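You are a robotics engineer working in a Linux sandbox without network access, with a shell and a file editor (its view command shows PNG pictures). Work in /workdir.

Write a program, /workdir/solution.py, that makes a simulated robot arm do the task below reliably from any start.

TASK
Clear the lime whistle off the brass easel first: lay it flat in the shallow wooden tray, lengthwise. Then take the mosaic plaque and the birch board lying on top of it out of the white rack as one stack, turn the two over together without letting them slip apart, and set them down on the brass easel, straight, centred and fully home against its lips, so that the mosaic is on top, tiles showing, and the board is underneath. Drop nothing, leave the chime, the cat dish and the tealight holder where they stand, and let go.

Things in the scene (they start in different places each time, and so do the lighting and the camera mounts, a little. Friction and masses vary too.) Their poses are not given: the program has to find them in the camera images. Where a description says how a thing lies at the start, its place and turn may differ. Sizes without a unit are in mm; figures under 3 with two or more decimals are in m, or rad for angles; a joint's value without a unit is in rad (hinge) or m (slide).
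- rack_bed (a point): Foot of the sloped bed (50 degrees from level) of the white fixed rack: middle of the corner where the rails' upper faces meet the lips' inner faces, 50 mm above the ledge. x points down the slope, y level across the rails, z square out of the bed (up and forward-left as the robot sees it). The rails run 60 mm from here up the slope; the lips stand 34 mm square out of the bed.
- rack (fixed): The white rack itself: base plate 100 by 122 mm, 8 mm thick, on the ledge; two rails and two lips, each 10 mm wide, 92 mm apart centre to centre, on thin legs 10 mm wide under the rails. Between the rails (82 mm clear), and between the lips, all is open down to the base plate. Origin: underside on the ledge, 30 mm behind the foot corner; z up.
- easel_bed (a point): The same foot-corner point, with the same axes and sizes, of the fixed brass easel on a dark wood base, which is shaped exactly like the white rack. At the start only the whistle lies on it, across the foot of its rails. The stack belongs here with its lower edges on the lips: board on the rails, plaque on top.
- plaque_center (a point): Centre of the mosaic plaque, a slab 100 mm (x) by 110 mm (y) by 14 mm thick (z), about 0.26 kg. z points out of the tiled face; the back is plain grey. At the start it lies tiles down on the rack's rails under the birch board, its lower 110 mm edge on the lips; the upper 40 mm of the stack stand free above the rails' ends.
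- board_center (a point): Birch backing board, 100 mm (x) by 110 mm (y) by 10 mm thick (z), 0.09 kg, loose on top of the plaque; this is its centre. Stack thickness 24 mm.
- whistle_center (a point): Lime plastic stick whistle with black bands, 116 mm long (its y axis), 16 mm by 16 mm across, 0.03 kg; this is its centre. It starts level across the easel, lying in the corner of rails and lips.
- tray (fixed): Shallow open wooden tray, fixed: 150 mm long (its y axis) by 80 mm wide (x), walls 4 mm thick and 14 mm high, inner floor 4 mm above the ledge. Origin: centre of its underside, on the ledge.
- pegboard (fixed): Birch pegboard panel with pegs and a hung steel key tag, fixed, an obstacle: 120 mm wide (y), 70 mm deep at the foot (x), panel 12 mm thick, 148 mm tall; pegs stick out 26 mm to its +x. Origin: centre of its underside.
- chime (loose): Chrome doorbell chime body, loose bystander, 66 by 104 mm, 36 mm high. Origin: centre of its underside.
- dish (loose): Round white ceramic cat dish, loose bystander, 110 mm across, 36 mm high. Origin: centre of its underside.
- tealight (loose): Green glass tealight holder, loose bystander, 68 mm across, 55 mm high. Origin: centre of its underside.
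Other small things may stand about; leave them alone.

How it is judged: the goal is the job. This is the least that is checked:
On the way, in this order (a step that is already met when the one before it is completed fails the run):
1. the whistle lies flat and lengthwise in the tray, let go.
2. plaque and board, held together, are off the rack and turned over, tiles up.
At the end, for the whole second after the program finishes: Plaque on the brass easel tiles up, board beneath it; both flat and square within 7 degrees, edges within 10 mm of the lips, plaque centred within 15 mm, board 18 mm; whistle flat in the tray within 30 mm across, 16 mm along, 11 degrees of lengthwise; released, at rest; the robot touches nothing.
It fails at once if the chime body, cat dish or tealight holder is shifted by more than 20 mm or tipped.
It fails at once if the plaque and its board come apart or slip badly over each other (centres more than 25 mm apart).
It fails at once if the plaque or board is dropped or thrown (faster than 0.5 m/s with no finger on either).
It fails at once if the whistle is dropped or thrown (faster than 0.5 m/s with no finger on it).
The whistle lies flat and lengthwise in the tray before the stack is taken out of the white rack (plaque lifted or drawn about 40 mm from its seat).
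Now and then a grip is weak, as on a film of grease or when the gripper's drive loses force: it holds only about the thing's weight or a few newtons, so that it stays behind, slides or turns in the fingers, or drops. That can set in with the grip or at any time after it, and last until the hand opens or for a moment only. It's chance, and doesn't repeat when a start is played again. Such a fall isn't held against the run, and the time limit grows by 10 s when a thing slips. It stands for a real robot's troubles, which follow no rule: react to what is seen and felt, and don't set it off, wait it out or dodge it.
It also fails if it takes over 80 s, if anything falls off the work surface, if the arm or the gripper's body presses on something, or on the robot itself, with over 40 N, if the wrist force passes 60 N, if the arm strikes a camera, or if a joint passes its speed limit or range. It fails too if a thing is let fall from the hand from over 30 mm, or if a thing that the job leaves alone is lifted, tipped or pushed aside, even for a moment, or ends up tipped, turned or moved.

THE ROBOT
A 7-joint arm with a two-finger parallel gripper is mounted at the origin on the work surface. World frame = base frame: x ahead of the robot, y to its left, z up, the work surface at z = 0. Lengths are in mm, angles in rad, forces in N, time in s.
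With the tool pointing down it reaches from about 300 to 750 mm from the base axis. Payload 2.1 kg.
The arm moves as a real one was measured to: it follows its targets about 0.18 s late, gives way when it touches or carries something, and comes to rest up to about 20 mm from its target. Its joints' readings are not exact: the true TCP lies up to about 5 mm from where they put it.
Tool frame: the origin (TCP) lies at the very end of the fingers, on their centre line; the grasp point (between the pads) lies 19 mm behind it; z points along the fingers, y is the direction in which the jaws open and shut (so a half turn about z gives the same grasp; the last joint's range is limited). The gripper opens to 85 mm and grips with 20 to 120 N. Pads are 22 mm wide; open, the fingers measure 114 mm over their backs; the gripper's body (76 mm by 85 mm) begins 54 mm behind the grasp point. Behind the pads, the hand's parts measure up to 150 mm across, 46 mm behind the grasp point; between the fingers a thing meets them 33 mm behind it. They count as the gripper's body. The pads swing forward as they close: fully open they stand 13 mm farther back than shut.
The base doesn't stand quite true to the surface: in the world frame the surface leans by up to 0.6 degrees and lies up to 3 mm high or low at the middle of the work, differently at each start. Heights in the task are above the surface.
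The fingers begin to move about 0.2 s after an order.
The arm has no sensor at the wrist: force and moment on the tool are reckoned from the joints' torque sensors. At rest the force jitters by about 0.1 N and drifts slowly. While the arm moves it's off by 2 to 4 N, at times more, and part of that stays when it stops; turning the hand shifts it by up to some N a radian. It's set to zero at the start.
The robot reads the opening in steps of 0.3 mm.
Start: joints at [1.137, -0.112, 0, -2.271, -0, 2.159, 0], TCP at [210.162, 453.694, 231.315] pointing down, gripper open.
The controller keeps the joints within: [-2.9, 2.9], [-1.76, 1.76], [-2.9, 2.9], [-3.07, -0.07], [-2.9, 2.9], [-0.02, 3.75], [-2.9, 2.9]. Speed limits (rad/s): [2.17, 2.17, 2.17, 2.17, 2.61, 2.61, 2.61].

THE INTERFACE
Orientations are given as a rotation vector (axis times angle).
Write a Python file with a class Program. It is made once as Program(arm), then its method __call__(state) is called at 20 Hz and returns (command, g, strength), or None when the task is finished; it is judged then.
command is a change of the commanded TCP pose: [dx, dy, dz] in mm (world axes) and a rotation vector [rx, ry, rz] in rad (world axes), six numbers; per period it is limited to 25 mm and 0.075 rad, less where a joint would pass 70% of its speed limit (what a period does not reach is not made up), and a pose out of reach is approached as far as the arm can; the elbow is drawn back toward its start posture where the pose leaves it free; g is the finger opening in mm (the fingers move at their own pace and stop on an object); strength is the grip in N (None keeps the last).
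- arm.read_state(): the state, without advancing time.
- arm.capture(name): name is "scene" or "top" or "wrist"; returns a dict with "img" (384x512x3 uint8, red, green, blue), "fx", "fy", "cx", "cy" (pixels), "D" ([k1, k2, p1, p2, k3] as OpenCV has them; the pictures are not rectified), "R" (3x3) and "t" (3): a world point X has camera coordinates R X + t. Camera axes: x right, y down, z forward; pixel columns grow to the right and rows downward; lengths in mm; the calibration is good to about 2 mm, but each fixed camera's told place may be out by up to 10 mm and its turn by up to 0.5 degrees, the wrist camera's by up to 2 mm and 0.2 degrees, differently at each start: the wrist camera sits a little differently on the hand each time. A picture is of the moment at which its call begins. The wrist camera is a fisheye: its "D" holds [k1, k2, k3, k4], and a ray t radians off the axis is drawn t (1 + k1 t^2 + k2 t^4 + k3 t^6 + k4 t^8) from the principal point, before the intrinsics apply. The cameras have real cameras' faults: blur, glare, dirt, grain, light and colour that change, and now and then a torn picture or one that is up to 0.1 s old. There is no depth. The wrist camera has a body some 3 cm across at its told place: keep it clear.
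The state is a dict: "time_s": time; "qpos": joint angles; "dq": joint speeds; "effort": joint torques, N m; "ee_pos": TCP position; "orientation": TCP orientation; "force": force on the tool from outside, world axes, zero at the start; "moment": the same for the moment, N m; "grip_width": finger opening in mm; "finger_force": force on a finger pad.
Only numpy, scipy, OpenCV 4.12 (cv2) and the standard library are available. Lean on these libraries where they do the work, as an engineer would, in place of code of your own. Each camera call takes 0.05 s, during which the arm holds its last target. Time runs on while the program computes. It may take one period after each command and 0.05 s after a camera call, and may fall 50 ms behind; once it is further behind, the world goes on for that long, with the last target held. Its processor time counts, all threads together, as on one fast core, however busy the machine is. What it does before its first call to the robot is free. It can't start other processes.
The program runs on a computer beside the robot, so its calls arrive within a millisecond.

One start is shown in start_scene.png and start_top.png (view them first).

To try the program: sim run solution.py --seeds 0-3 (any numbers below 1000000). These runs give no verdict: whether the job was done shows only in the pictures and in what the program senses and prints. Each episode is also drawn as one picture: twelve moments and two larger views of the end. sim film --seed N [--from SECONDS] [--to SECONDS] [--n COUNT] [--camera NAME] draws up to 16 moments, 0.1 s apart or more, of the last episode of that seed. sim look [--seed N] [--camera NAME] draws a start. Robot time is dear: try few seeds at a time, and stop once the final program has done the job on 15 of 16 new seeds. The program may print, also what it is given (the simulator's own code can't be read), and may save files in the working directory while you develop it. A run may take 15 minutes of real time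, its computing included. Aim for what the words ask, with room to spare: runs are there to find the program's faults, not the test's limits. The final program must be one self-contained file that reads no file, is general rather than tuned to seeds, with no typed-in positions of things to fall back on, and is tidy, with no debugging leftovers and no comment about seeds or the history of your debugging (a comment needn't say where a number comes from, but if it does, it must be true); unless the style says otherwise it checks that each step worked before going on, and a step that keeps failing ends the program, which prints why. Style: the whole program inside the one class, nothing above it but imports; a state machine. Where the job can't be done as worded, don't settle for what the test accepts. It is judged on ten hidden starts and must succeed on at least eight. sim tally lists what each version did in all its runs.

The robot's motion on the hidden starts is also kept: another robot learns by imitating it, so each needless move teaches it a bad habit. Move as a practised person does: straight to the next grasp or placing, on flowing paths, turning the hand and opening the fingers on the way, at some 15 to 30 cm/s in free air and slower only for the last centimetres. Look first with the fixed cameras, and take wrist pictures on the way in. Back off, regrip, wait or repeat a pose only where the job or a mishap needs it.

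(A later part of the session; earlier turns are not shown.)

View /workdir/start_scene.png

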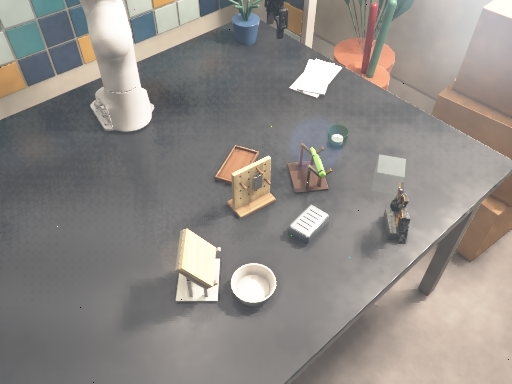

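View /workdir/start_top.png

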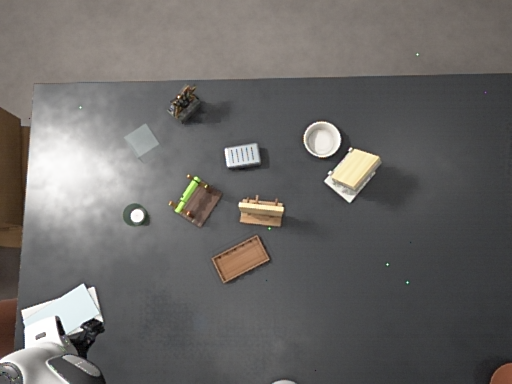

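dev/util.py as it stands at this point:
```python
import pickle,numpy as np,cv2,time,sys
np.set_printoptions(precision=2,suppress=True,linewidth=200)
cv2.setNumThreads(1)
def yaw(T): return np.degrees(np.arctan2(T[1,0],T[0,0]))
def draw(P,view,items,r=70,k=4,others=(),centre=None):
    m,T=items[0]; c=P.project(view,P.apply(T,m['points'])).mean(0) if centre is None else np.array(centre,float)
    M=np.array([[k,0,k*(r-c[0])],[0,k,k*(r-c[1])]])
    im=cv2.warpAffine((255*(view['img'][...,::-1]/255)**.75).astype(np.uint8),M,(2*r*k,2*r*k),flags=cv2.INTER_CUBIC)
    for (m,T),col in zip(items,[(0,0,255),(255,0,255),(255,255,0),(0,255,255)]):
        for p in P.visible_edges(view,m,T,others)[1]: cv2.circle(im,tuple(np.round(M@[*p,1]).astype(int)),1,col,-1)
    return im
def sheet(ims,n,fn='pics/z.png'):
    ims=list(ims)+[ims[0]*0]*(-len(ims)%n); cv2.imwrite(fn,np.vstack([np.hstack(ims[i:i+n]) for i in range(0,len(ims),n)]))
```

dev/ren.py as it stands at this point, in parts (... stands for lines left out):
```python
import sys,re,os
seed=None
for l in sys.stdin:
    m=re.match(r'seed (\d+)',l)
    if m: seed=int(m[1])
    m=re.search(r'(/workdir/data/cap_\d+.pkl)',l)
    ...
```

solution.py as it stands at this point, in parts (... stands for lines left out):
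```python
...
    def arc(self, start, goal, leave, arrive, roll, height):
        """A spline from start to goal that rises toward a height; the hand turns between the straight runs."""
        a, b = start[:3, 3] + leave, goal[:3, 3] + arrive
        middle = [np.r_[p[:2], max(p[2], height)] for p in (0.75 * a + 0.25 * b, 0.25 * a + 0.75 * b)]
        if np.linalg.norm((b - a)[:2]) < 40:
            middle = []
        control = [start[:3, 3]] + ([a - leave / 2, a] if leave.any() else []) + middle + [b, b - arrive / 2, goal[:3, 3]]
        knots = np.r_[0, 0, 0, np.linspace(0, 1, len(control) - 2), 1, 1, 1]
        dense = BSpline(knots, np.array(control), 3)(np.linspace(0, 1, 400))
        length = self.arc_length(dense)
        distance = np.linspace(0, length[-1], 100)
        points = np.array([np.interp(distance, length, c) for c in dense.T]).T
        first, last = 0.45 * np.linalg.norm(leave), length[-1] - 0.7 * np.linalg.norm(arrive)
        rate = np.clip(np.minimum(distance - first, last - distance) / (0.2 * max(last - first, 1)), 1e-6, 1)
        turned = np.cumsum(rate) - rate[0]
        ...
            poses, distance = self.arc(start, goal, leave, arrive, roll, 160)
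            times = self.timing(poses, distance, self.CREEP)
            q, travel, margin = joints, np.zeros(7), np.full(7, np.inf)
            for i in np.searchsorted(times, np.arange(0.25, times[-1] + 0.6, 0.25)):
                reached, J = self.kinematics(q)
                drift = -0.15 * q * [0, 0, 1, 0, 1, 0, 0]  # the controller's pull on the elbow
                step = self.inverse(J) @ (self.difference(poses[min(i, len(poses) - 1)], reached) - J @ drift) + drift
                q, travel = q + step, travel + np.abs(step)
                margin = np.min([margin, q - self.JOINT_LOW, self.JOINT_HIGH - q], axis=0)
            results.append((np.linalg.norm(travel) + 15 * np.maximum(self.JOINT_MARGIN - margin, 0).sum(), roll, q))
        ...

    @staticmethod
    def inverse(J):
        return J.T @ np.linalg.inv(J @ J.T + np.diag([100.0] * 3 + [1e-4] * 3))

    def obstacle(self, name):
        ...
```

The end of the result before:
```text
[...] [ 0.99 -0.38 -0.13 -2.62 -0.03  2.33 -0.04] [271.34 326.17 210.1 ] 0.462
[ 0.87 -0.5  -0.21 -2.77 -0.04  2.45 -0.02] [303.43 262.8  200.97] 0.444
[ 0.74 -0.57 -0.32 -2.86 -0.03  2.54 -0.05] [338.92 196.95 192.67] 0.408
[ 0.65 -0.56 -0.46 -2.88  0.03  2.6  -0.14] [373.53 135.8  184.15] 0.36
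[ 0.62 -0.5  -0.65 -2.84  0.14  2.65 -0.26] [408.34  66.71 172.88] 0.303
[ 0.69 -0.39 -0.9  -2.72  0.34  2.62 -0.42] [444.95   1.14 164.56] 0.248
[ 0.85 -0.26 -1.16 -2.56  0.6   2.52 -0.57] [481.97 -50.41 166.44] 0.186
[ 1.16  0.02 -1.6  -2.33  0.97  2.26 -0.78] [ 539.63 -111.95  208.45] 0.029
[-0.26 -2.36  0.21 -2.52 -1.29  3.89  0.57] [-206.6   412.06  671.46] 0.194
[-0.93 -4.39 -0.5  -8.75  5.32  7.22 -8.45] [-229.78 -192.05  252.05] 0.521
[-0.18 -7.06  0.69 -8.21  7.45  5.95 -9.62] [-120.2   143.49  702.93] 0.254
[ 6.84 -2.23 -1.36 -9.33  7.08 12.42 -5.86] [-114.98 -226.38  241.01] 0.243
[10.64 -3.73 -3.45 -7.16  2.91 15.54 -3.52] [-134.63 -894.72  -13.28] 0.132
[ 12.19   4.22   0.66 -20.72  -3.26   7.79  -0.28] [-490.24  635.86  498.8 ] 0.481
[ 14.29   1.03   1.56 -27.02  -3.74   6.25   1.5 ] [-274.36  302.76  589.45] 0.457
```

```bash
cd /workdir; cat > dev/ed.py <<'E'
s=open('/workdir/solution.py').read()
def sub(a,b,new):
    global s
    i=s.index(a);j=s.index(b,i);s=s[:i]+new+s[j:]
def rep(a,b):
    global s
    assert s.count(a)==1,(a,s.count(a));s=s.replace(a,b)
def save(): open('/workdir/solution.py','w').write(s)
E
cd dev; python3 - <<'E'
from ed import *
sub("        middle = [np.r_","        control = [start",'''        middle = []
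        if np.linalg.norm((b - a)[:2]) > 40:
            for share in (0.25, 0.75):
                # Bowed round the base, which keeps the arm from folding up.
                p = a + share * (b - a)
                radius = np.hypot(*a[:2]) + share * (np.hypot(*b[:2]) - np.hypot(*a[:2]))
                middle.append(np.r_[p[:2] * radius / np.hypot(*p[:2]), max(p[2], height)])
''')
rep("[100.0] * 3 + [1e-4] * 3","[200.0] * 3 + [2e-3] * 3")
rep("np.arange(0.25, times[-1] + 0.6, 0.25)","np.arange(0.2, times[-1] + 0.6, 0.2)")
rep("-0.15 * q","-0.12 * q")
rep("                q, travel = q + step","                step /= max(1.0, np.abs(step).max() / 0.4)\n                q, travel = q + step")
save()
E
cd ..; OMP_NUM_THREADS=1 python3 dev/emu.py | grep -v Done
cat > dev/wrap.py <<'E'

import pickle, time as _t
Base = Program
class Program(Base):
    def __init__(s, arm):
        super().__init__(arm); s.log=[]; s.pics=[]; s.fits=[]
    def picture(s, camera, count=1):
        v=super().picture(camera,count)
        s.pics.append(dict(time=s.time,state=s.state,cam=camera,tool=s.tool,width=s.width,things=dict(s.things),held=getattr(s,'held',None),view={k:x for k,x in v.items() if k not in('gx','gy')}))
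        return v
    def fit(s, view, model, T, *a, **k):
        r=super().fit(view,model,T,*a,**k)
        s.fits.append((s.time,len(s.pics)-1,[n for n,m in s.models.items() if m is model],T,r)); return r
    def __call__(s, st):
        t0=_t.process_time()
        try: r=super().__call__(st)
        except Exception:
            import traceback; print(traceback.format_exc()); r=None
        s.log.append(dict(st=st,state=s.state,ref=s.reference,bias=s.bias.copy(),g=s.opening,cpu=_t.process_time()-t0))
        if r is None or len(s.log)%100==0 and False:
            fn='/workdir/data/run_%d.pkl'%_t.time_ns()
            pickle.dump(dict(log=s.log,pics=s.pics,fits=s.fits,options=getattr(s,'options',None)),open(fn,'wb')); print(fn, getattr(s,'options',None))
        return r
E
cat > dev/run.sh <<'E'
cd /workdir; cat solution.py dev/wrap.py $2 > dev/dbg.py
sim run dev/dbg.py --seeds $1 | python3 -c "
import sys,re,os
for l in sys.stdin:
    m=re.match(r'seed (\d+)',l)
    if m: seed=int(m[1])
    m=re.search(r'(/workdir/data/run_\d+.pkl)',l)
    if m: os.rename(m[1],'/workdir/data/r%d.pkl'%seed); l=l.replace(m[1],'')
    print(l.replace('(forces smoothed over 0.04 s; joint_speed as a share of its limit)',''),end='')
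"
E
bash dev/run.sh 7
```

```text
0 18.3s (-1, 1, (-1, 0.22)) c12.4 peg 134 q4 -2.74 q5 -0.0 1.8 q6 2.84 q7 -1.45 2.40 222ms[3.8s z231 r0 6ms][3.2s z125 r0 12ms][3.5s z169 r0 10ms][3.8s z223 r0 18ms]
1 18.0s (-1, -1, (1, -0.22)) c12.6 peg 38 q4 -2.62 q5 -0.0 2.0 q6 3.01 q7 -0.66 2.29 228ms[2.9s z231 r0 8ms][2.6s z153 r1 17ms][3.9s z221 r0 25ms][4.3s z256 r4 38ms]
2 17.7s (-1, 1, (1, 0.0)) c12.0 peg 68 q4 -2.84 q5 -2.1 0.7 q6 2.87 q7 -0.91 0.27 317ms[3.9s z231 r0 10ms][3.3s z125 r0 18ms][2.6s z168 r0 8ms][4.1s z223 r0 28ms]
3 17.6s (-1, -1, (1, 0.0)) c10.6 peg 52 q4 -2.65 q5 -0.0 1.5 q6 2.86 q7 -0.44 2.47 306ms[3.3s z231 r0 9ms][2.7s z125 r1 12ms][3.7s z189 r0 21ms][4.0s z256 r1 30ms]
4 18.5s (-1, 1, (-1, 0.0)) c12.2 peg 42 q4 -2.86 q5 -0.2 1.2 q6 2.86 q7 -1.83 2.63 182ms[3.8s z231 r0 6ms][3.2s z125 r0 17ms][3.1s z168 r0 8ms][4.4s z290 r0 35ms]
5 18.5s (-1, -1, (1, -0.22)) c14.1 peg 95 q4 -2.68 q5 -0.0 2.2 q6 3.15 q7 -0.67 2.54 249ms[3.0s z231 r0 7ms][3.0s z153 r2 13ms][3.8s z169 r0 13ms][4.3s z223 r1 20ms]
6 18.5s (-1, -1, (-1, 0.22)) c12.0 peg 26 q4 -2.57 q5 -0.0 1.1 q6 2.82 q7 -0.57 2.59 307ms[4.6s z253 r0 21ms][2.7s z186 r2 17ms][2.9s z169 r0 9ms][4.4s z256 r2 32ms]
7 17.7s (-1, -1, (1, 0.0)) c11.3 peg 63 q4 -2.67 q5 -0.0 1.4 q6 2.96 q7 -0.42 2.48 244ms[2.9s z231 r0 8ms][2.9s z153 r0 14ms][3.5s z189 r0 14ms][4.4s z184 r0 20ms]
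8 18.4s (-1, 1, (-1, 0.0)) c10.6 peg 49 q4 -2.64 q5 -0.1 1.2 q6 2.80 q7 -1.16 2.55 156ms[4.4s z231 r0 6ms][3.1s z125 r1 10ms][3.0s z168 r0 6ms][4.1s z256 r0 25ms]
9 18.1s (-1, -1, (1, 0.0)) c10.6 peg 73 q4 -2.65 q5 -0.0 1.3 q6 2.80 q7 -0.57 2.58 248ms[3.3s z231 r0 6ms][2.5s z125 r3 9ms][4.0s z189 r0 13ms][4.3s z256 r0 22ms]
10 19.6s (-1, 1, (-1, 0.0)) c11.7 peg 44 q4 -2.50 q5 -0.2 1.4 q6 2.90 q7 -1.40 2.62 329ms[4.8s z231 r0 11ms][3.4s z186 r0 27ms][3.4s z168 r0 14ms][4.1s z256 r0 33ms]
11 18.0s (-1, 1, (-1, 0.22)) c13.4 peg 117 q4 -2.86 q5 -0.2 1.8 q6 2.96 q7 -1.52 2.53 311ms[3.7s z231 r0 9ms][3.2s z125 r0 18ms][3.7s z169 r0 18ms][3.6s z256 r0 29ms]
12 17.7s (-1, -1, (1, 0.0)) c12.2 peg 35 q4 -2.52 q5 -0.0 1.7 q6 3.31 q7 -0.41 2.56 233ms[3.1s z231 r0 8ms][2.8s z125 r0 11ms][3.4s z189 r0 14ms][4.2s z290 r2 35ms]
13 17.7s (-1, -1, (1, 0.0)) c12.3 peg 75 q4 -2.64 q5 -0.0 2.0 q6 3.05 q7 -0.64 2.52 307ms[3.1s z231 r0 8ms][2.5s z153 r0 14ms][3.8s z189 r0 21ms][4.0s z184 r5 39ms]
14 16.9s (-1, -1, (1, 0.0)) c12.5 peg 84 q4 -2.75 q5 -0.0 1.7 q6 2.87 q7 -0.81 2.52 302ms[3.0s z231 r0 8ms][2.5s z153 r0 13ms][3.4s z189 r0 20ms][4.0s z256 r1 32ms]
15 18.9s (-1, 1, (-1, 0.22)) c11.8 peg 26 q4 -2.65 q5 -0.0 1.3 q6 2.86 q7 -1.81 2.54 300ms[4.1s z231 r0 9ms][3.4s z153 r2 22ms][3.3s z169 r0 15ms][4.2s z256 r0 32ms]
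16 17.1s (-1, -1, (1, 0.0)) c11.9 peg 71 q4 -2.59 q5 -0.0 1.8 q6 2.88 q7 -0.67 2.47 180ms[2.8s z231 r0 5ms][3.2s z125 r1 8ms][3.0s z189 r0 9ms][4.1s z184 r3 23ms]
17 19.1s (-1, 1, (-1, 0.0)) c11.1 peg 31 q4 -2.64 q5 -0.1 1.2 q6 2.84 q7 -1.84 2.56 224ms[4.2s z231 r0 7ms][3.5s z186 r0 18ms][3.4s z168 r0 10ms][4.1s z290 r0 23ms]
18 16.9s (-1, 1, (1, 0.0)) c11.9 peg 70 q4 -2.81 q5 -1.2 1.0 q6 3.22 q7 -2.46 0.18 233ms[3.0s z231 r0 6ms][3.5s z153 r0 15ms][2.6s z168 r0 6ms][3.9s z223 r0 28ms]
19 17.9s (-1, -1, (1, 0.22)) c14.0 peg 10 q4 -2.55 q5 -0.0 1.6 q6 2.94 q7 -0.72 2.59 296ms[3.3s z231 r0 8ms][2.5s z153 r0 13ms][3.8s z189 r0 22ms][4.2s z290 r0 35ms]
seed 7: ran (22.71 s, 1.01 s of it while the program computed)
  peaks : {'wrist_N': 8.79, 'joint_speed': 0.67}
  printed:
    Done.
     {'whistle': -1, 'tray': -1, 'stack': (1, 0.0), 'easel': (1, 0.0)}
seed 7 drawn, picture: /workdir/pics/film_22_7.png
1 run
```

View /workdir/pics/film_22_7.png

```bash
cd /workdir; cat > dev/show.py <<'E'
from util import *
sys.path.insert(0,'/workdir')
import solution
P=solution.Program(None)
d=pickle.load(open('data/r%s.pkl'%sys.argv[1],'rb'))
mode=sys.argv[2];t0,t1=(float(x) for x in sys.argv[3:5]) if len(sys.argv)>4 else (0,99);k=int(sys.argv[5]) if len(sys.argv)>5 else 1
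if 'f' in mode:
  for t,i,n,T,r in d['fits']:
    if t0<=t<=t1 and t>0:
        p=d['pics'][i];print('%.2f'%t,i,n,'dist %d'%np.linalg.norm(p['tool'][:3,3]-T[:3,3]),None if r is None else (r[0][:3,3],round(yaw(r[0]),1),round(r[1],2)))
if 'l' in mode:
  for l in d['log'][::k]:
    st=l['st']
    if t0<=st['time_s']<=t1:
        e=P.difference(P.pose(st['ee_pos'],st['orientation']),l['ref'])
        print('%.2f'%st['time_s'],l['state'][:7],st['ee_pos'].round(0),'e',e[:3].round(1),'%.1f'%np.degrees(np.linalg.norm(e[3:])),'b',l['bias'][:3].round(0),'F',st['force'].round(1),'w %.1f %.0f'%(st['grip_width'],st['finger_force']),'cpu%d'%(l['cpu']*1e3),st['qpos'].round(1) if 'q' in mode else '')
if 'p' in mode:
  ims=[]
  for p in [p for p in d['pics'] if t0<=p['time']<=t1 and p['cam']=='wrist'][::k]:
    im=cv2.resize(p['view']['img'][100:300,170:390,::-1],None,fx=1.8,fy=1.8,interpolation=cv2.INTER_CUBIC);cv2.putText(im,'%.2f'%p['time'],(2,14),0,.5,(0,255,255));ims.append(im)
  sheet(ims,4)
E
python3 dev/show.py 7 f; python3 dev/show.py 7 l 4 8 3;python3 dev/show.py 7 l 8.3 10.5 1; python3 dev/show.py 7 l 13.4 15.5 2; python3 dev/show.py 7 l 18.8 22 1; python3 dev/show.py 7 p 14 23
```

View /workdir/pics/z.png

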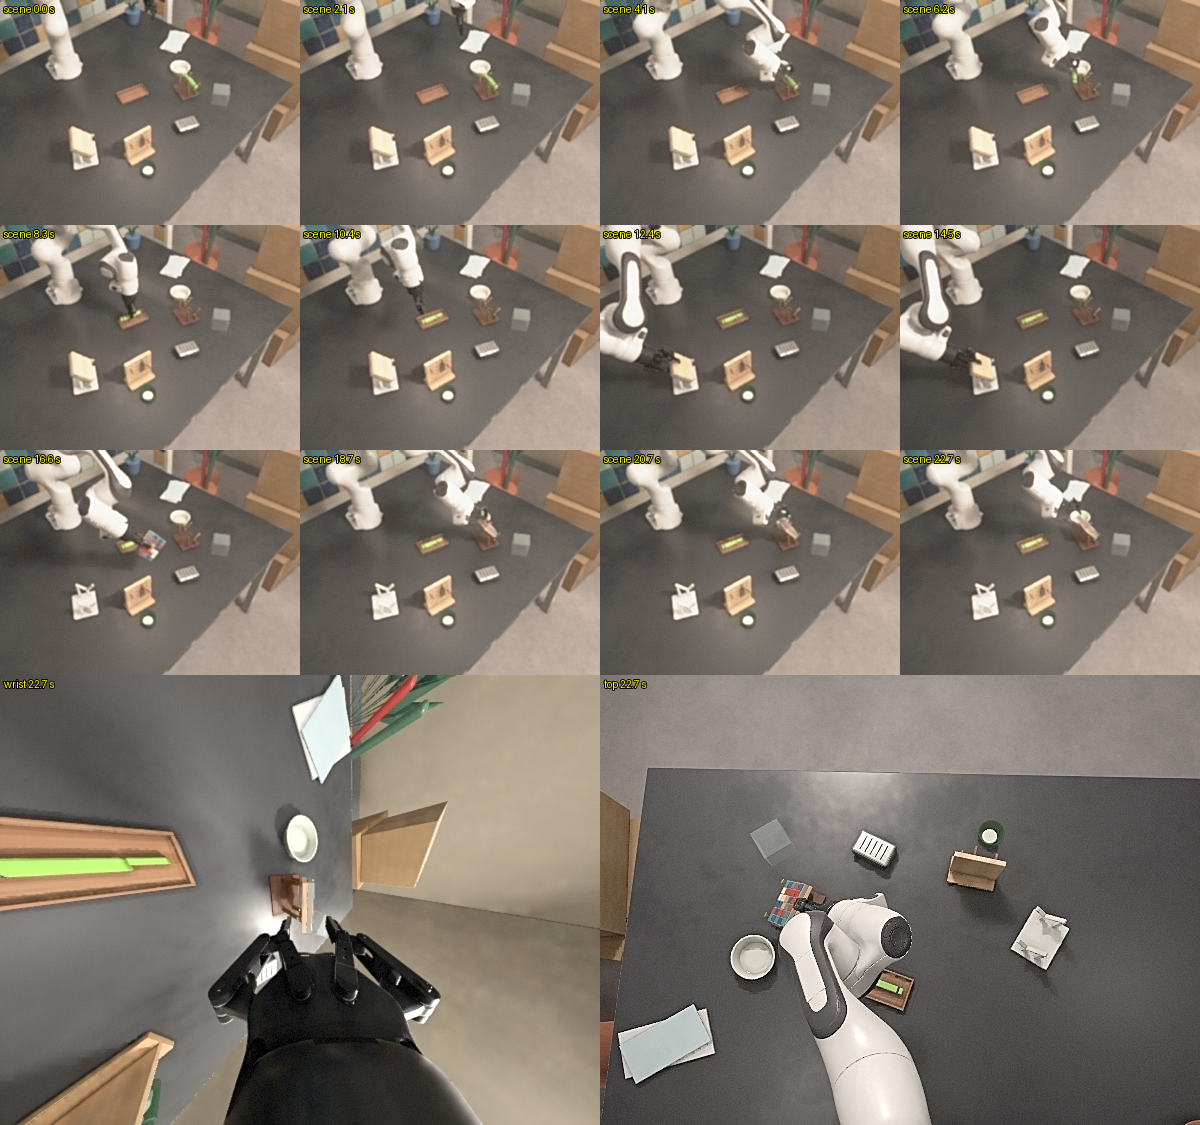

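```text
2.46 2 ['easel'] dist 262 (array([585.44, 332.48,   2.31]), np.float64(68.1), np.float64(0.62))
2.71 3 ['easel'] dist 222 (array([584.33, 333.27,   3.1 ]), np.float64(68.9), np.float64(0.61))
2.96 4 ['easel'] dist 185 (array([583.5 , 333.62,   4.33]), np.float64(67.8), np.float64(0.61))
3.21 5 ['easel'] dist 154 (array([583.72, 333.44,   4.54]), np.float64(67.8), np.float64(0.57))
3.46 6 ['easel'] dist 116 (array([583.64, 333.79,   4.48]), np.float64(67.5), np.float64(0.63))
3.71 7 ['easel'] dist 83 (array([583.46, 333.37,   4.95]), np.float64(67.1), np.float64(0.59))
6.31 8 ['tray'] dist 232 (array([403.71, 122.54,   1.8 ]), np.float64(-17.6), np.float64(0.67))
6.56 9 ['tray'] dist 194 (array([403.73, 122.19,   1.9 ]), np.float64(-17.4), np.float64(0.69))
6.81 10 ['tray'] dist 167 (array([404.81, 122.22,   2.35]), np.float64(-18.0), np.float64(0.68))
7.06 11 ['tray'] dist 141 (array([404.41, 121.55,   1.71]), np.float64(-18.3), np.float64(0.69))
7.31 12 ['tray'] dist 112 (array([405.82, 120.87,   2.95]), np.float64(-18.6), np.float64(0.71))
7.56 13 ['tray'] dist 79 (array([406.23, 121.08,   2.61]), np.float64(-18.7), np.float64(0.81))
7.81 14 ['tray'] dist 56 (array([406.03, 122.3 ,   2.92]), np.float64(-18.7), np.float64(0.82))
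11.06 15 ['rack'] dist 255 (array([ 523.34, -284.99,   -1.79]), np.float64(59.0), np.float64(0.72))
11.31 16 ['rack'] dist 221 (array([ 522.63, -283.78,   -1.55]), np.float64(58.6), np.float64(0.67))
11.56 17 ['rack'] dist 192 (array([ 522.29, -284.14,   -1.58]), np.float64(58.1), np.float64(0.63))
11.81 18 ['rack'] dist 178 (array([ 521.67, -283.68,   -0.87]), np.float64(58.3), np.float64(0.67))
12.06 19 ['rack'] dist 148 (array([ 522.08, -282.62,   -1.24]), np.float64(59.0), np.float64(0.62))
12.31 20 ['rack'] dist 122 (array([ 522.77, -282.89,   -0.67]), np.float64(59.0), np.float64(0.63))
17.06 33 ['stand'] dist 281 (array([581.96, 332.45,   3.77]), np.float64(68.3), np.float64(0.61))
17.31 34 ['stand'] dist 251 (array([582.42, 332.93,   3.19]), np.float64(68.1), np.float64(0.6))
17.56 35 ['stand'] dist 228 (array([582.63, 331.9 ,   3.93]), np.float64(68.1), np.float64(0.56))
17.81 36 ['stand'] dist 200 (array([582.56, 332.36,   5.12]), np.float64(67.9), np.float64(0.62))
18.06 37 ['stand'] dist 170 (array([583.36, 332.54,   4.97]), np.float64(67.3), np.float64(0.61))
18.31 38 ['stand'] dist 140 (array([584.39, 333.56,   4.22]), np.float64(67.3), np.float64(0.61))
4.01 fetch_w [593. 363.  70.] e [-2.4  0.6  4.3] 0.9 b [12.  3.  3.] F [-2.6 -4.8 -1.6] w 42.1 0 cpu1 
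4.16 fetch_w [597. 364.  67.] e [ 0.3 -0.8  4.4] 0.4 b [12.  1.  3.] F [-3.2 -4.8 -1.3] w 42.1 0 cpu2 
4.31 fetch_w [598. 364.  66.] e [ 1.5 -1.9  4.4] 0.3 b [11.  1.  3.] F [-3.2 -5.4 -0.9] w 42.1 0 cpu1 
4.46 fetch_w [599. 365.  64.] e [ 1.8 -1.   2.8] 0.2 b [10.  1.  2.] F [-2.1 -5.1 -1. ] w 42.1 0 cpu1 
4.61 fetch_w [598. 365.  63.] e [ 1.4 -0.2  1.6] 0.3 b [10.  1.  2.] F [-1.9 -4.8 -0.7] w 42.1 0 cpu0 
4.76 fetch_w [598. 366.  62.] e [1.1 0.5 1.2] 0.4 b [9. 1. 1.] F [-1.6 -4.9 -0.5] w 42.1 0 cpu0 
4.91 fetch_w [598. 366.  62.] e [1.2 0.8 1.2] 0.5 b [9. 1. 1.] F [-1.4 -4.9 -0.4] w 21.2 0 cpu1 
5.06 lay_whi [599. 366.  63.] e [ 2.1  0.8 -0.1] 0.8 b [9. 1. 1.] F [-1.8 -4.7 -0.7] w 15.0 41 cpu9 
5.21 lay_whi [599. 366.  63.] e [  2.3   0.8 -10.6] 0.9 b [8. 1. 0.] F [-2.3 -4.8 -0.4] w 15.0 41 cpu1 
5.36 lay_whi [599. 366.  63.] e [  3.1   1.5 -35.6] 0.7 b [8. 0. 0.] F [-2.4 -4.7 -1.5] w 15.0 41 cpu1 
5.51 lay_whi [603. 366.  73.] e [ 11.6   8.5 -50. ] 3.6 b [6. 0. 2.] F [-3.2 -3.7 -5.1] w 15.0 41 cpu1 
5.66 lay_whi [609. 368. 100.] e [ 32.9  29.  -29.5] 8.3 b [ 3. -1.  5.] F [-0.3 -4.9 -3. ] w 15.0 41 cpu1 
5.81 lay_whi [604. 358. 124.] e [46.9 43.7 -3.6] 14.8 b [-3. -3.  7.] F [ 0.4 -1.8 -1.5] w 15.0 41 cpu1 
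5.96 lay_whi [584. 333. 131.] e [45.9 41.3  5.4] 16.5 b [-8. -4.  7.] F [-2.  -4.2 -1. ] w 15.0 41 cpu1 
6.11 lay_whi [560. 306. 128.] e [38.8 36.5  4.8] 16.4 b [-12.  -4.   6.] F [-1.1 -4.2 -1. ] w 15.0 41 cpu1 
6.26 lay_whi [535. 282. 124.] e [31.5 34.1  2.4] 16.1 b [-13.  -3.   6.] F [-1.6 -3.3 -0.9] w 15.0 41 cpu1 
6.46 lay_whi [507. 255. 122.] e [19.1 28.8  0.3] 13.0 b [-13.  -3.   7.] F [-1.9 -4.3  0.4] w 15.0 41 cpu1 
6.66 lay_whi [488. 231. 121.] e [16.1 26.6  1.5] 11.8 b [-11.  -2.   7.] F [-0.4 -3.3  1.4] w 15.0 41 cpu1 
6.81 lay_whi [476. 217. 120.] e [21.1 33.   4.9] 14.4 b [-9. -2.  7.] F [-1.6 -3.8 -0.2] w 15.0 41 cpu16 
7.01 lay_whi [459. 196. 117.] e [21.5 33.7  8.6] 14.3 b [-7. -3.  7.] F [-3.1 -2.9  0.2] w 15.0 41 cpu1 
7.21 lay_whi [441. 171. 110.] e [26.8 36.5 21.7] 12.7 b [-6. -3.  8.] F [-3.7 -1.1  1.3] w 15.0 41 cpu1 
7.41 lay_whi [419. 141.  95.] e [13.1 17.3 32.6] 4.4 b [-5. -3.  8.] F [-5.1 -1.6  2.1] w 15.0 41 cpu1 
7.56 lay_whi [405. 127.  81.] e [-0.1  4.9 33.8] 2.0 b [-4. -3.  7.] F [-4.1 -2.6  2. ] w 15.0 41 cpu15 
7.76 lay_whi [397. 120.  63.] e [-8.4 -0.9 28.9] 0.9 b [-1. -2.  3.] F [-5.  -2.1  2. ] w 15.0 41 cpu1 
7.96 lay_whi [398. 120.  45.] e [-7.9 -0.8 19.3] 0.3 b [ 2. -1. -0.] F [-4.7 -2.4  1.9] w 15.0 41 cpu1 
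8.31 lay_whi [399. 119.  22.] e [-6.6 -2.   4.6] 0.3 b [ 8. -0. -2.] F [-5.4 -4.7  0.2] w 15.0 41 cpu1 
8.36 lay_whi [400. 119.  20.] e [-5.6 -1.9  4.1] 0.3 b [ 9.  0. -2.] F [-4.7 -4.5  0.5] w 15.0 41 cpu0 
8.41 lay_whi [402. 119.  19.] e [-4.5 -1.8  4. ] 0.4 b [ 9.  0. -2.] F [-5.3 -4.2  0.5] w 15.0 41 cpu1 
8.46 lay_whi [403. 119.  18.] e [-3.4 -1.6  4.1] 0.4 b [10.  0. -2.] F [-5.2 -4.6  0.3] w 15.0 41 cpu1 
8.51 lay_whi [404. 120.  17.] e [-2.4 -1.4  4.4] 0.4 b [10.  1. -2.] F [-5.5 -4.8  0.6] w 15.0 41 cpu0 
8.56 lay_whi [405. 120.  16.] e [-1.5 -1.2  4.8] 0.4 b [10.  1. -2.] F [-5.1 -5.   0.9] w 15.0 41 cpu0 
8.61 lay_whi [405. 120.  15.] e [-0.7 -1.   5.1] 0.4 b [10.  1. -2.] F [-5.2 -5.2  0.9] w 15.0 41 cpu1 
8.66 lay_whi [406. 120.  15.] e [-0.1 -0.9  5.4] 0.4 b [10.  1. -2.] F [-5.4 -5.2  0.9] w 15.0 41 cpu0 
8.71 lay_whi [406. 120.  14.] e [ 0.3 -0.8  5.6] 0.4 b [10.  1. -2.] F [-5.2 -5.   0.9] w 15.0 41 cpu1 
8.76 lay_whi [407. 120.  13.] e [ 0.6 -0.7  5.7] 0.4 b [10.  1. -2.] F [-5.1 -5.1  1.2] w 15.0 41 cpu0 
8.81 lay_whi [407. 120.  12.] e [ 0.8 -0.6  5.7] 0.4 b [10.  1. -2.] F [-4.9 -4.5  0.7] w 15.0 41 cpu0 
8.86 lay_whi [407. 120.  10.] e [ 0.8 -0.6  5.7] 0.4 b [10.  1. -2.] F [-4.5 -4.4  0.6] w 15.0 41 cpu2 
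8.91 lay_whi [407. 121.   9.] e [ 0.8 -0.6  5.6] 0.4 b [10.  1. -2.] F [-4.3 -4.4  0.5] w 15.0 41 cpu1 
8.96 lay_whi [407. 121.   8.] e [ 0.8 -0.5  5.6] 0.4 b [10.  1. -2.] F [-4.2 -4.   0.7] w 15.0 41 cpu0 
9.01 lay_whi [407. 121.   8.] e [ 0.9 -0.5  6.1] 0.4 b [10.  1. -2.] F [-4.6 -3.7  3.6] w 15.0 41 cpu0 
9.06 lay_whi [408. 121.   8.] e [ 1.5 -0.4  2. ] 0.4 b [10.  1. -2.] F [-6.3 -4.1  6.9] w 15.0 42 cpu0 
9.11 lay_whi [408. 121.   8.] e [ 1.8 -0.3  2. ] 0.4 b [10.  1. -2.] F [-7.  -4.2  6.9] w 15.0 42 cpu0 
9.16 lay_whi [408. 121.   8.] e [ 1.9 -0.3  2. ] 0.4 b [10.  1. -2.] F [-5.9 -3.8  3.7] w 15.0 41 cpu1 
9.21 lay_whi [408. 121.   8.] e [ 2.  -0.2  2. ] 0.4 b [10.  1. -2.] F [-5.7 -3.8  3. ] w 15.0 41 cpu0 
9.26 lay_whi [408. 121.   8.] e [ 2.  -0.2  2. ] 0.4 b [10.  1. -2.] F [-5.5 -3.9  2.6] w 15.0 41 cpu0 
9.31 lay_whi [408. 121.   7.] e [ 1.9 -0.2  1.9] 0.4 b [10.  1. -2.] F [-4.8 -3.5  0.4] w 20.9 0 cpu0 
9.36 fetch_s [408. 121.   7.] e [ 1.6 -0.2 -0.7] 0.3 b [ 9.  1. -2.] F [-4.8 -3.7  0.4] w 28.1 0 cpu16 
9.41 fetch_s [407. 121.   7.] e [ 1.3 -0.1 -3.4] 0.3 b [ 9.  1. -2.] F [-4.8 -3.5  0.3] w 31.9 0 cpu1 
9.46 fetch_s [407. 121.   7.] e [ 1.1 -0.  -6.5] 0.3 b [ 9.  1. -2.] F [-4.7 -3.5  0.4] w 31.9 0 cpu1 
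9.51 fetch_s [407. 121.   6.] e [  1.    0.1 -11.6] 0.3 b [ 9.  1. -2.] F [-4.9 -3.4  0.7] w 31.9 0 cpu1 
9.56 fetch_s [407. 121.   7.] e [  1.2   0.4 -18.2] 0.3 b [ 9.  1. -2.] F [-5.  -3.3  0.4] w 31.9 0 cpu1 
9.61 fetch_s [408. 122.   7.] e [  1.5   0.9 -26.5] 0.3 b [ 9.  1. -2.] F [-5.3 -2.9  0.4] w 31.9 0 cpu1 
9.66 fetch_s [409. 122.   7.] e [  2.    1.9 -35.9] 0.3 b [ 8.  1. -2.] F [-5.5 -3.3 -0. ] w 31.9 0 cpu1 
9.71 fetch_s [410. 122.   9.] e [  2.3   4.2 -46.1] 0.4 b [ 8.  1. -1.] F [-6.  -3.7 -0.9] w 31.9 0 cpu1 
9.76 fetch_s [411. 123.  11.] e [  1.2   8.3 -56.1] 1.1 b [ 7.  1. -1.] F [-5.8 -3.7 -1.9] w 31.9 0 cpu1 
9.81 fetch_s [412. 123.  15.] e [ -1.1  14.3 -64.1] 2.3 b [7. 1. 1.] F [-5.7 -3.6 -2.6] w 31.9 0 cpu1 
9.86 fetch_s [413. 123.  22.] e [ -4.   21.6 -68.9] 4.0 b [6. 1. 2.] F [-5.  -3.1 -2.4] w 31.9 0 cpu1 
9.91 fetch_s [414. 122.  31.] e [ -6.7  29.  -70.6] 6.1 b [5. 0. 3.] F [-5.2 -2.4 -2.4] w 31.9 0 cpu1 
9.96 fetch_s [417. 120.  42.] e [ -8.8  35.9 -69.3] 8.5 b [4. 0. 5.] F [-4.5 -0.9 -1.7] w 37.8 0 cpu1 
10.01 fetch_s [420. 116.  55.] e [-10.   41.5 -65.6] 11.0 b [ 3. -0.  6.] F [-4.5  0.7 -0.9] w 45.3 0 cpu1 
10.06 fetch_s [424. 111.  69.] e [-10.6  45.6 -60.2] 13.3 b [ 2. -0.  7.] F [-4.  -0.1 -0.3] w 51.5 0 cpu1 
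10.11 fetch_s [428. 103.  84.] e [-10.8  48.3 -54. ] 15.0 b [ 1. -1.  8.] F [-6.4  0.3 -1.2] w 52.0 0 cpu1 
10.16 fetch_s [432.  94.  98.] e [-10.9  50.  -47.5] 16.2 b [-1. -1.  8.] F [-5.1 -0.6 -1.9] w 52.0 0 cpu2 
10.21 fetch_s [436.  83. 111.] e [-11.3  51.  -41.2] 17.1 b [-2. -1.  8.] F [-5.6 -1.4 -2.3] w 52.0 0 cpu1 
10.26 fetch_s [440.  72. 123.] e [-11.9  51.6 -35.5] 17.6 b [-3. -0.  8.] F [-5.6 -0.  -0.8] w 52.0 0 cpu1 
10.31 fetch_s [443.  60. 133.] e [-12.9  52.  -30.4] 18.0 b [-4.  0.  8.] F [-5.1 -1.1  0.2] w 52.0 0 cpu1 
10.36 fetch_s [445.  48. 143.] e [-14.2  52.5 -26. ] 18.2 b [-4.  1.  7.] F [-5.  -2.5 -0.5] w 52.0 0 cpu2 
10.41 fetch_s [447.  36. 151.] e [-15.6  53.2 -22.2] 18.4 b [-5.  2.  6.] F [-6.3 -0.4 -0.1] w 52.0 0 cpu1 
10.46 fetch_s [449.  24. 157.] e [-16.9  54.4 -19.1] 18.5 b [-5.  3.  6.] F [-5.6  0.9  0.2] w 52.0 0 cpu1 
13.46 fetch_s [ 526. -280.  102.] e [2.3 0.2 2. ] 1.0 b [-4. -1.  6.] F [-3.  -0.4  1.3] w 52.0 0 cpu0 
13.56 fetch_s [ 525. -280.  102.] e [1.2 0.3 2.2] 0.7 b [-4. -1.  6.] F [-2.6 -0.5  1.4] w 52.0 0 cpu0 
13.66 fetch_s [ 524. -280.  102.] e [0.5 0.4 1.9] 0.5 b [-4. -1.  5.] F [-2.7 -0.4  1.8] w 52.0 0 cpu0 
13.76 fetch_s [ 524. -280.  101.] e [-0.   0.4  1.4] 0.4 b [-4. -1.  5.] F [-2.7 -0.6  1.6] w 46.1 0 cpu0 
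13.86 fetch_s [ 523. -280.  101.] e [-0.3  0.6  0.9] 0.4 b [-4. -1.  5.] F [-2.8 -0.4  2.2] w 31.4 0 cpu0 
13.96 fetch_s [ 523. -280.  101.] e [-0.6  0.2  0.9] 0.6 b [-4. -1.  5.] F [-2.6  0.2 -0.3] w 23.0 98 cpu0 
14.06 carry_s [ 523. -280.  101.] e [-0.7  0.4 -1.6] 0.7 b [-4. -1.  5.] F [-2.8 -0.2  1.9] w 23.0 98 cpu29 
14.21 carry_s [ 523. -280.  101.] e [ -0.7   0.4 -11.8] 0.8 b [-4. -1.  4.] F [-2.9 -0.4  1.3] w 23.0 98 cpu1 
14.36 carry_s [ 523. -279.  101.] e [ -2.   -0.9 -36. ] 0.9 b [-4. -1.  4.] F [-2.9 -1.1 -2.8] w 23.0 98 cpu1 
14.46 carry_s [ 522. -280.  103.] e [ -6.   -8.2 -51.5] 0.3 b [-3. -2.  6.] F [-3.6 -0.8 -5.4] w 23.0 98 cpu1 
14.61 carry_s [ 525. -280.  122.] e [-15.2 -32.9 -48. ] 4.0 b [-3. -1. 10.] F [-5.8 -1.  -7. ] w 23.0 98 cpu1 
14.71 carry_s [ 530. -277.  141.] e [-21.6 -54.  -33.3] 9.1 b [-4. -0. 13.] F [-5.7 -3.4 -5.6] w 23.0 98 cpu1 
14.86 carry_s [ 545. -252.  169.] e [-16.6 -54.6  -8. ] 13.1 b [-5.  1. 14.] F [-4.1 -3.7 -2.3] w 23.0 98 cpu2 
14.96 carry_s [ 554. -228.  180.] e [-14.6 -49.9   2.7] 17.0 b [-6.  2. 13.] F [-3.6 -3.3 -3.5] w 23.0 98 cpu1 
15.11 carry_s [ 563. -192.  185.] e [-11.6 -34.3   6.1] 15.6 b [-7. -0. 10.] F [-3.6 -1.6 -2. ] w 23.0 98 cpu1 
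15.21 carry_s [ 566. -174.  182.] e [-13.5 -35.7   3. ] 17.8 b [-7. -1.  9.] F [-4.9 -2.3 -3.9] w 23.0 98 cpu1 
15.36 carry_s [ 571. -152.  177.] e [-13.8 -34.9  -2.7] 15.5 b [-6. -4.  9.] F [-5.7 -3.7 -3.3] w 23.0 98 cpu1 
15.46 carry_s [ 574. -139.  175.] e [-14.8 -41.8  -5.4] 17.5 b [-4. -4. 10.] F [-6.6 -2.6 -3.8] w 23.0 98 cpu1 
18.81 carry_s [586. 330. 120.] e [ 2.2 -1.4  4.9] 0.4 b [15.  5. 11.] F [-1.6 -6.  -3.9] w 23.0 98 cpu1 
18.86 carry_s [586. 331. 119.] e [ 2.1 -0.3  5.1] 0.4 b [14.  5. 11.] F [-1.3 -6.2 -3.9] w 23.0 98 cpu2 
18.91 carry_s [586. 332. 118.] e [1.9 0.6 4.8] 0.4 b [14.  5. 11.] F [-1.8 -6.6 -4. ] w 23.0 98 cpu2 
18.96 seat_st [585. 333. 118.] e [1.5 0.9 5.1] 0.4 b [14.  5. 11.] F [-1.8 -6.8 -4.2] w 23.0 98 cpu2 
19.01 seat_st [585. 333. 117.] e [1.2 0.9 5.5] 0.3 b [14.  4. 11.] F [-1.7 -6.6 -4.5] w 23.0 98 cpu1 
19.06 seat_st [585. 333. 116.] e [0.8 0.7 5.8] 0.3 b [13.  4. 10.] F [-1.4 -6.7 -4.5] w 23.0 98 cpu0 
19.11 seat_st [585. 334. 116.] e [0.4 0.3 6.1] 0.3 b [13.  4. 10.] F [-1.2 -6.8 -4.4] w 23.0 98 cpu1 
19.16 seat_st [585. 334. 115.] e [ 0.2 -0.2  6.4] 0.2 b [13.  4. 10.] F [-1.2 -6.8 -4.6] w 23.0 98 cpu1 
19.21 seat_st [585. 333. 114.] e [-0.  -0.7  6.5] 0.2 b [13.  3. 10.] F [-1.  -6.4 -4.9] w 23.0 98 cpu1 
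19.26 seat_st [585. 333. 113.] e [-0.2 -1.1  6.6] 0.2 b [13.  3. 10.] F [-0.9 -6.1 -4.4] w 23.0 98 cpu1 
19.31 seat_st [585. 334. 112.] e [-0.4 -1.5  6.6] 0.1 b [13.  3. 10.] F [-0.7 -5.7 -4.5] w 23.0 98 cpu1 
19.36 seat_st [585. 334. 111.] e [-0.6 -1.9  6.5] 0.1 b [13.  3. 10.] F [-0.7 -5.2 -4.1] w 23.0 98 cpu0 
19.41 seat_st [585. 334. 110.] e [-0.6 -1.9  6.7] 0.1 b [13.  3. 10.] F [-1.  -5.3 -4.1] w 23.0 98 cpu1 
19.46 seat_st [585. 335. 110.] e [-0.6 -1.8  7. ] 0.2 b [13.  3. 10.] F [-0.8 -5.4 -4.3] w 23.0 98 cpu0 
19.51 seat_st [585. 335. 109.] e [-0.5 -1.7  7.2] 0.2 b [13.  3. 10.] F [-0.9 -5.2 -4.4] w 23.0 98 cpu0 
19.56 seat_st [586. 336. 108.] e [-0.3 -1.7  7.6] 0.2 b [12.  3. 10.] F [-3.7 -8.8  0.6] w 23.0 99 cpu1 
19.61 seat_st [586. 335. 108.] e [-0.3 -2.3  8.6] 0.2 b [12.  2.  9.] F [-4.8 -8.5  0.5] w 23.0 99 cpu1 
19.66 seat_st [586. 335. 108.] e [-0.4 -2.8  9.6] 0.2 b [12.  2.  9.] F [-5.  -8.4  0.8] w 23.0 99 cpu1 
19.71 seat_st [586. 335. 108.] e [0.9 0.4 2.6] 0.3 b [12.  2.  9.] F [-5.3 -8.7  1.5] w 23.0 99 cpu9 
19.81 seat_st [586. 335. 108.] e [1.  0.3 2.5] 0.3 b [12.  2.  9.] F [-6.3 -9.9  3.3] w 23.0 99 cpu0 
19.86 seat_st [586. 335. 108.] e [1.1 0.3 2.5] 0.3 b [12.  2.  9.] F [-6.6 -9.6  3.2] w 23.0 99 cpu1 
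19.91 seat_st [586. 335. 108.] e [1.2 0.2 2.6] 0.3 b [12.  2.  9.] F [-5.8 -8.3  1.2] w 23.0 99 cpu0 
19.96 seat_st [587. 335. 108.] e [1.4 0.  2.7] 0.3 b [12.  2.  9.] F [-5.2 -7.3  0. ] w 23.0 99 cpu0 
20.01 seat_st [587. 335. 109.] e [1.8 0.1 2.9] 0.4 b [12.  2.  9.] F [-2.4 -5.3 -1.9] w 28.9 0 cpu0 
20.06 seat_st [588. 335. 109.] e [2.8 0.3 3.6] 0.4 b [12.  2.  9.] F [-2.1 -5.3 -2.4] w 36.2 0 cpu0 
20.11 seat_st [589. 336. 110.] e [3.8 0.7 4.4] 0.6 b [12.  2.  9.] F [-1.8 -4.8 -2.6] w 43.7 0 cpu1 
20.16 withdra [590. 336. 111.] e [5.  1.8 4. ] 0.7 b [12.  2.  9.] F [-2.  -4.7 -2.4] w 50.9 0 cpu2 
20.21 withdra [590. 336. 111.] e [6.  3.2 3. ] 0.7 b [11.  2.  8.] F [-1.7 -4.6 -2.4] w 52.0 0 cpu2 
20.26 withdra [591. 336. 111.] e [7.2 5.6 0.3] 0.7 b [11.  2.  8.] F [-1.5 -4.7 -2.7] w 52.0 0 cpu1 
20.31 withdra [591. 336. 111.] e [ 8.7  8.7 -3.9] 0.8 b [10.  2.  7.] F [-1.6 -4.5 -2.9] w 52.0 0 cpu1 
20.36 withdra [591. 336. 111.] e [10.4 12.5 -9.5] 0.7 b [9. 2. 6.] F [-1.9 -4.5 -3. ] w 52.0 0 cpu1 
20.41 withdra [591. 336. 111.] e [ 12.8  16.9 -16. ] 0.8 b [9. 1. 6.] F [-1.9 -4.  -2.7] w 52.0 0 cpu2 
20.46 withdra [592. 334. 111.] e [ 15.6  20.4 -21.7] 0.9 b [8. 1. 6.] F [-2.1 -3.6 -3.1] w 52.0 0 cpu1 
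20.51 withdra [593. 333. 113.] e [ 18.5  23.  -25.7] 1.0 b [7. 1. 5.] F [-1.6 -3.6 -2.7] w 52.0 0 cpu1 
20.56 withdra [594. 331. 115.] e [ 20.9  24.7 -28.1] 1.1 b [5. 1. 5.] F [-1.3 -3.1 -2.7] w 52.0 0 cpu1 
20.61 withdra [594. 328. 119.] e [ 22.5  25.3 -28.8] 1.1 b [4. 0. 6.] F [-0.7 -3.2 -3. ] w 52.0 0 cpu1 
20.66 withdra [594. 325. 124.] e [ 23.3  25.1 -28. ] 1.2 b [ 2. -0.  6.] F [-0.7 -3.4 -3.1] w 52.0 0 cpu1 
20.71 withdra [593. 321. 129.] e [ 23.3  24.1 -26. ] 1.3 b [ 0. -1.  6.] F [-1.4 -3.8 -2.8] w 52.0 0 cpu1 
20.76 withdra [591. 317. 135.] e [ 22.7  22.6 -23.2] 1.4 b [-1. -2.  7.] F [-1.  -4.4 -2. ] w 52.0 0 cpu1 
20.81 withdra [589. 313. 141.] e [ 21.5  20.7 -20. ] 1.5 b [-3. -3.  7.] F [-0.7 -2.9 -1.9] w 52.0 0 cpu1 
20.86 withdra [587. 309. 147.] e [ 19.8  18.5 -16.7] 1.6 b [-5. -3.  7.] F [-0.7 -3.  -1.4] w 52.0 0 cpu1 
20.91 withdra [584. 305. 152.] e [ 17.8  16.3 -13.7] 1.7 b [-6. -4.  7.] F [-0.8 -2.8 -1.8] w 52.0 0 cpu1 
20.96 withdra [581. 301. 157.] e [ 15.4  14.1 -11. ] 1.6 b [-8. -4.  7.] F [-0.5 -3.3 -1.5] w 52.0 0 cpu1 
21.01 withdra [578. 298. 161.] e [12.9 12.1 -8.8] 1.6 b [-9. -5.  6.] F [-1.3 -3.  -1.2] w 52.0 0 cpu1 
21.06 withdra [575. 295. 165.] e [10.3 10.  -6.5] 1.4 b [-9. -5.  6.] F [-1.9 -4.1 -2.1] w 52.0 0 cpu1 
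21.11 withdra [572. 292. 167.] e [ 7.4  7.2 -3.6] 1.3 b [-10.  -5.   6.] F [-2.1 -3.8 -2. ] w 52.0 0 cpu1 
21.16 withdra [569. 289. 170.] e [ 4.8  4.7 -1.4] 1.1 b [-10.  -5.   5.] F [-2.  -4.9 -1.2] w 52.0 0 cpu0 
21.21 withdra [567. 287. 171.] e [2.5 2.4 0.4] 0.9 b [-10.  -5.   5.] F [-1.6 -5.1 -0.2] w 52.0 0 cpu1 
21.26 done [565. 285. 173.] e [0.6 0.4 1.6] 0.7 b [-10.  -5.   5.] F [-1.8 -4.6 -0.7] w 52.0 0 cpu26
```

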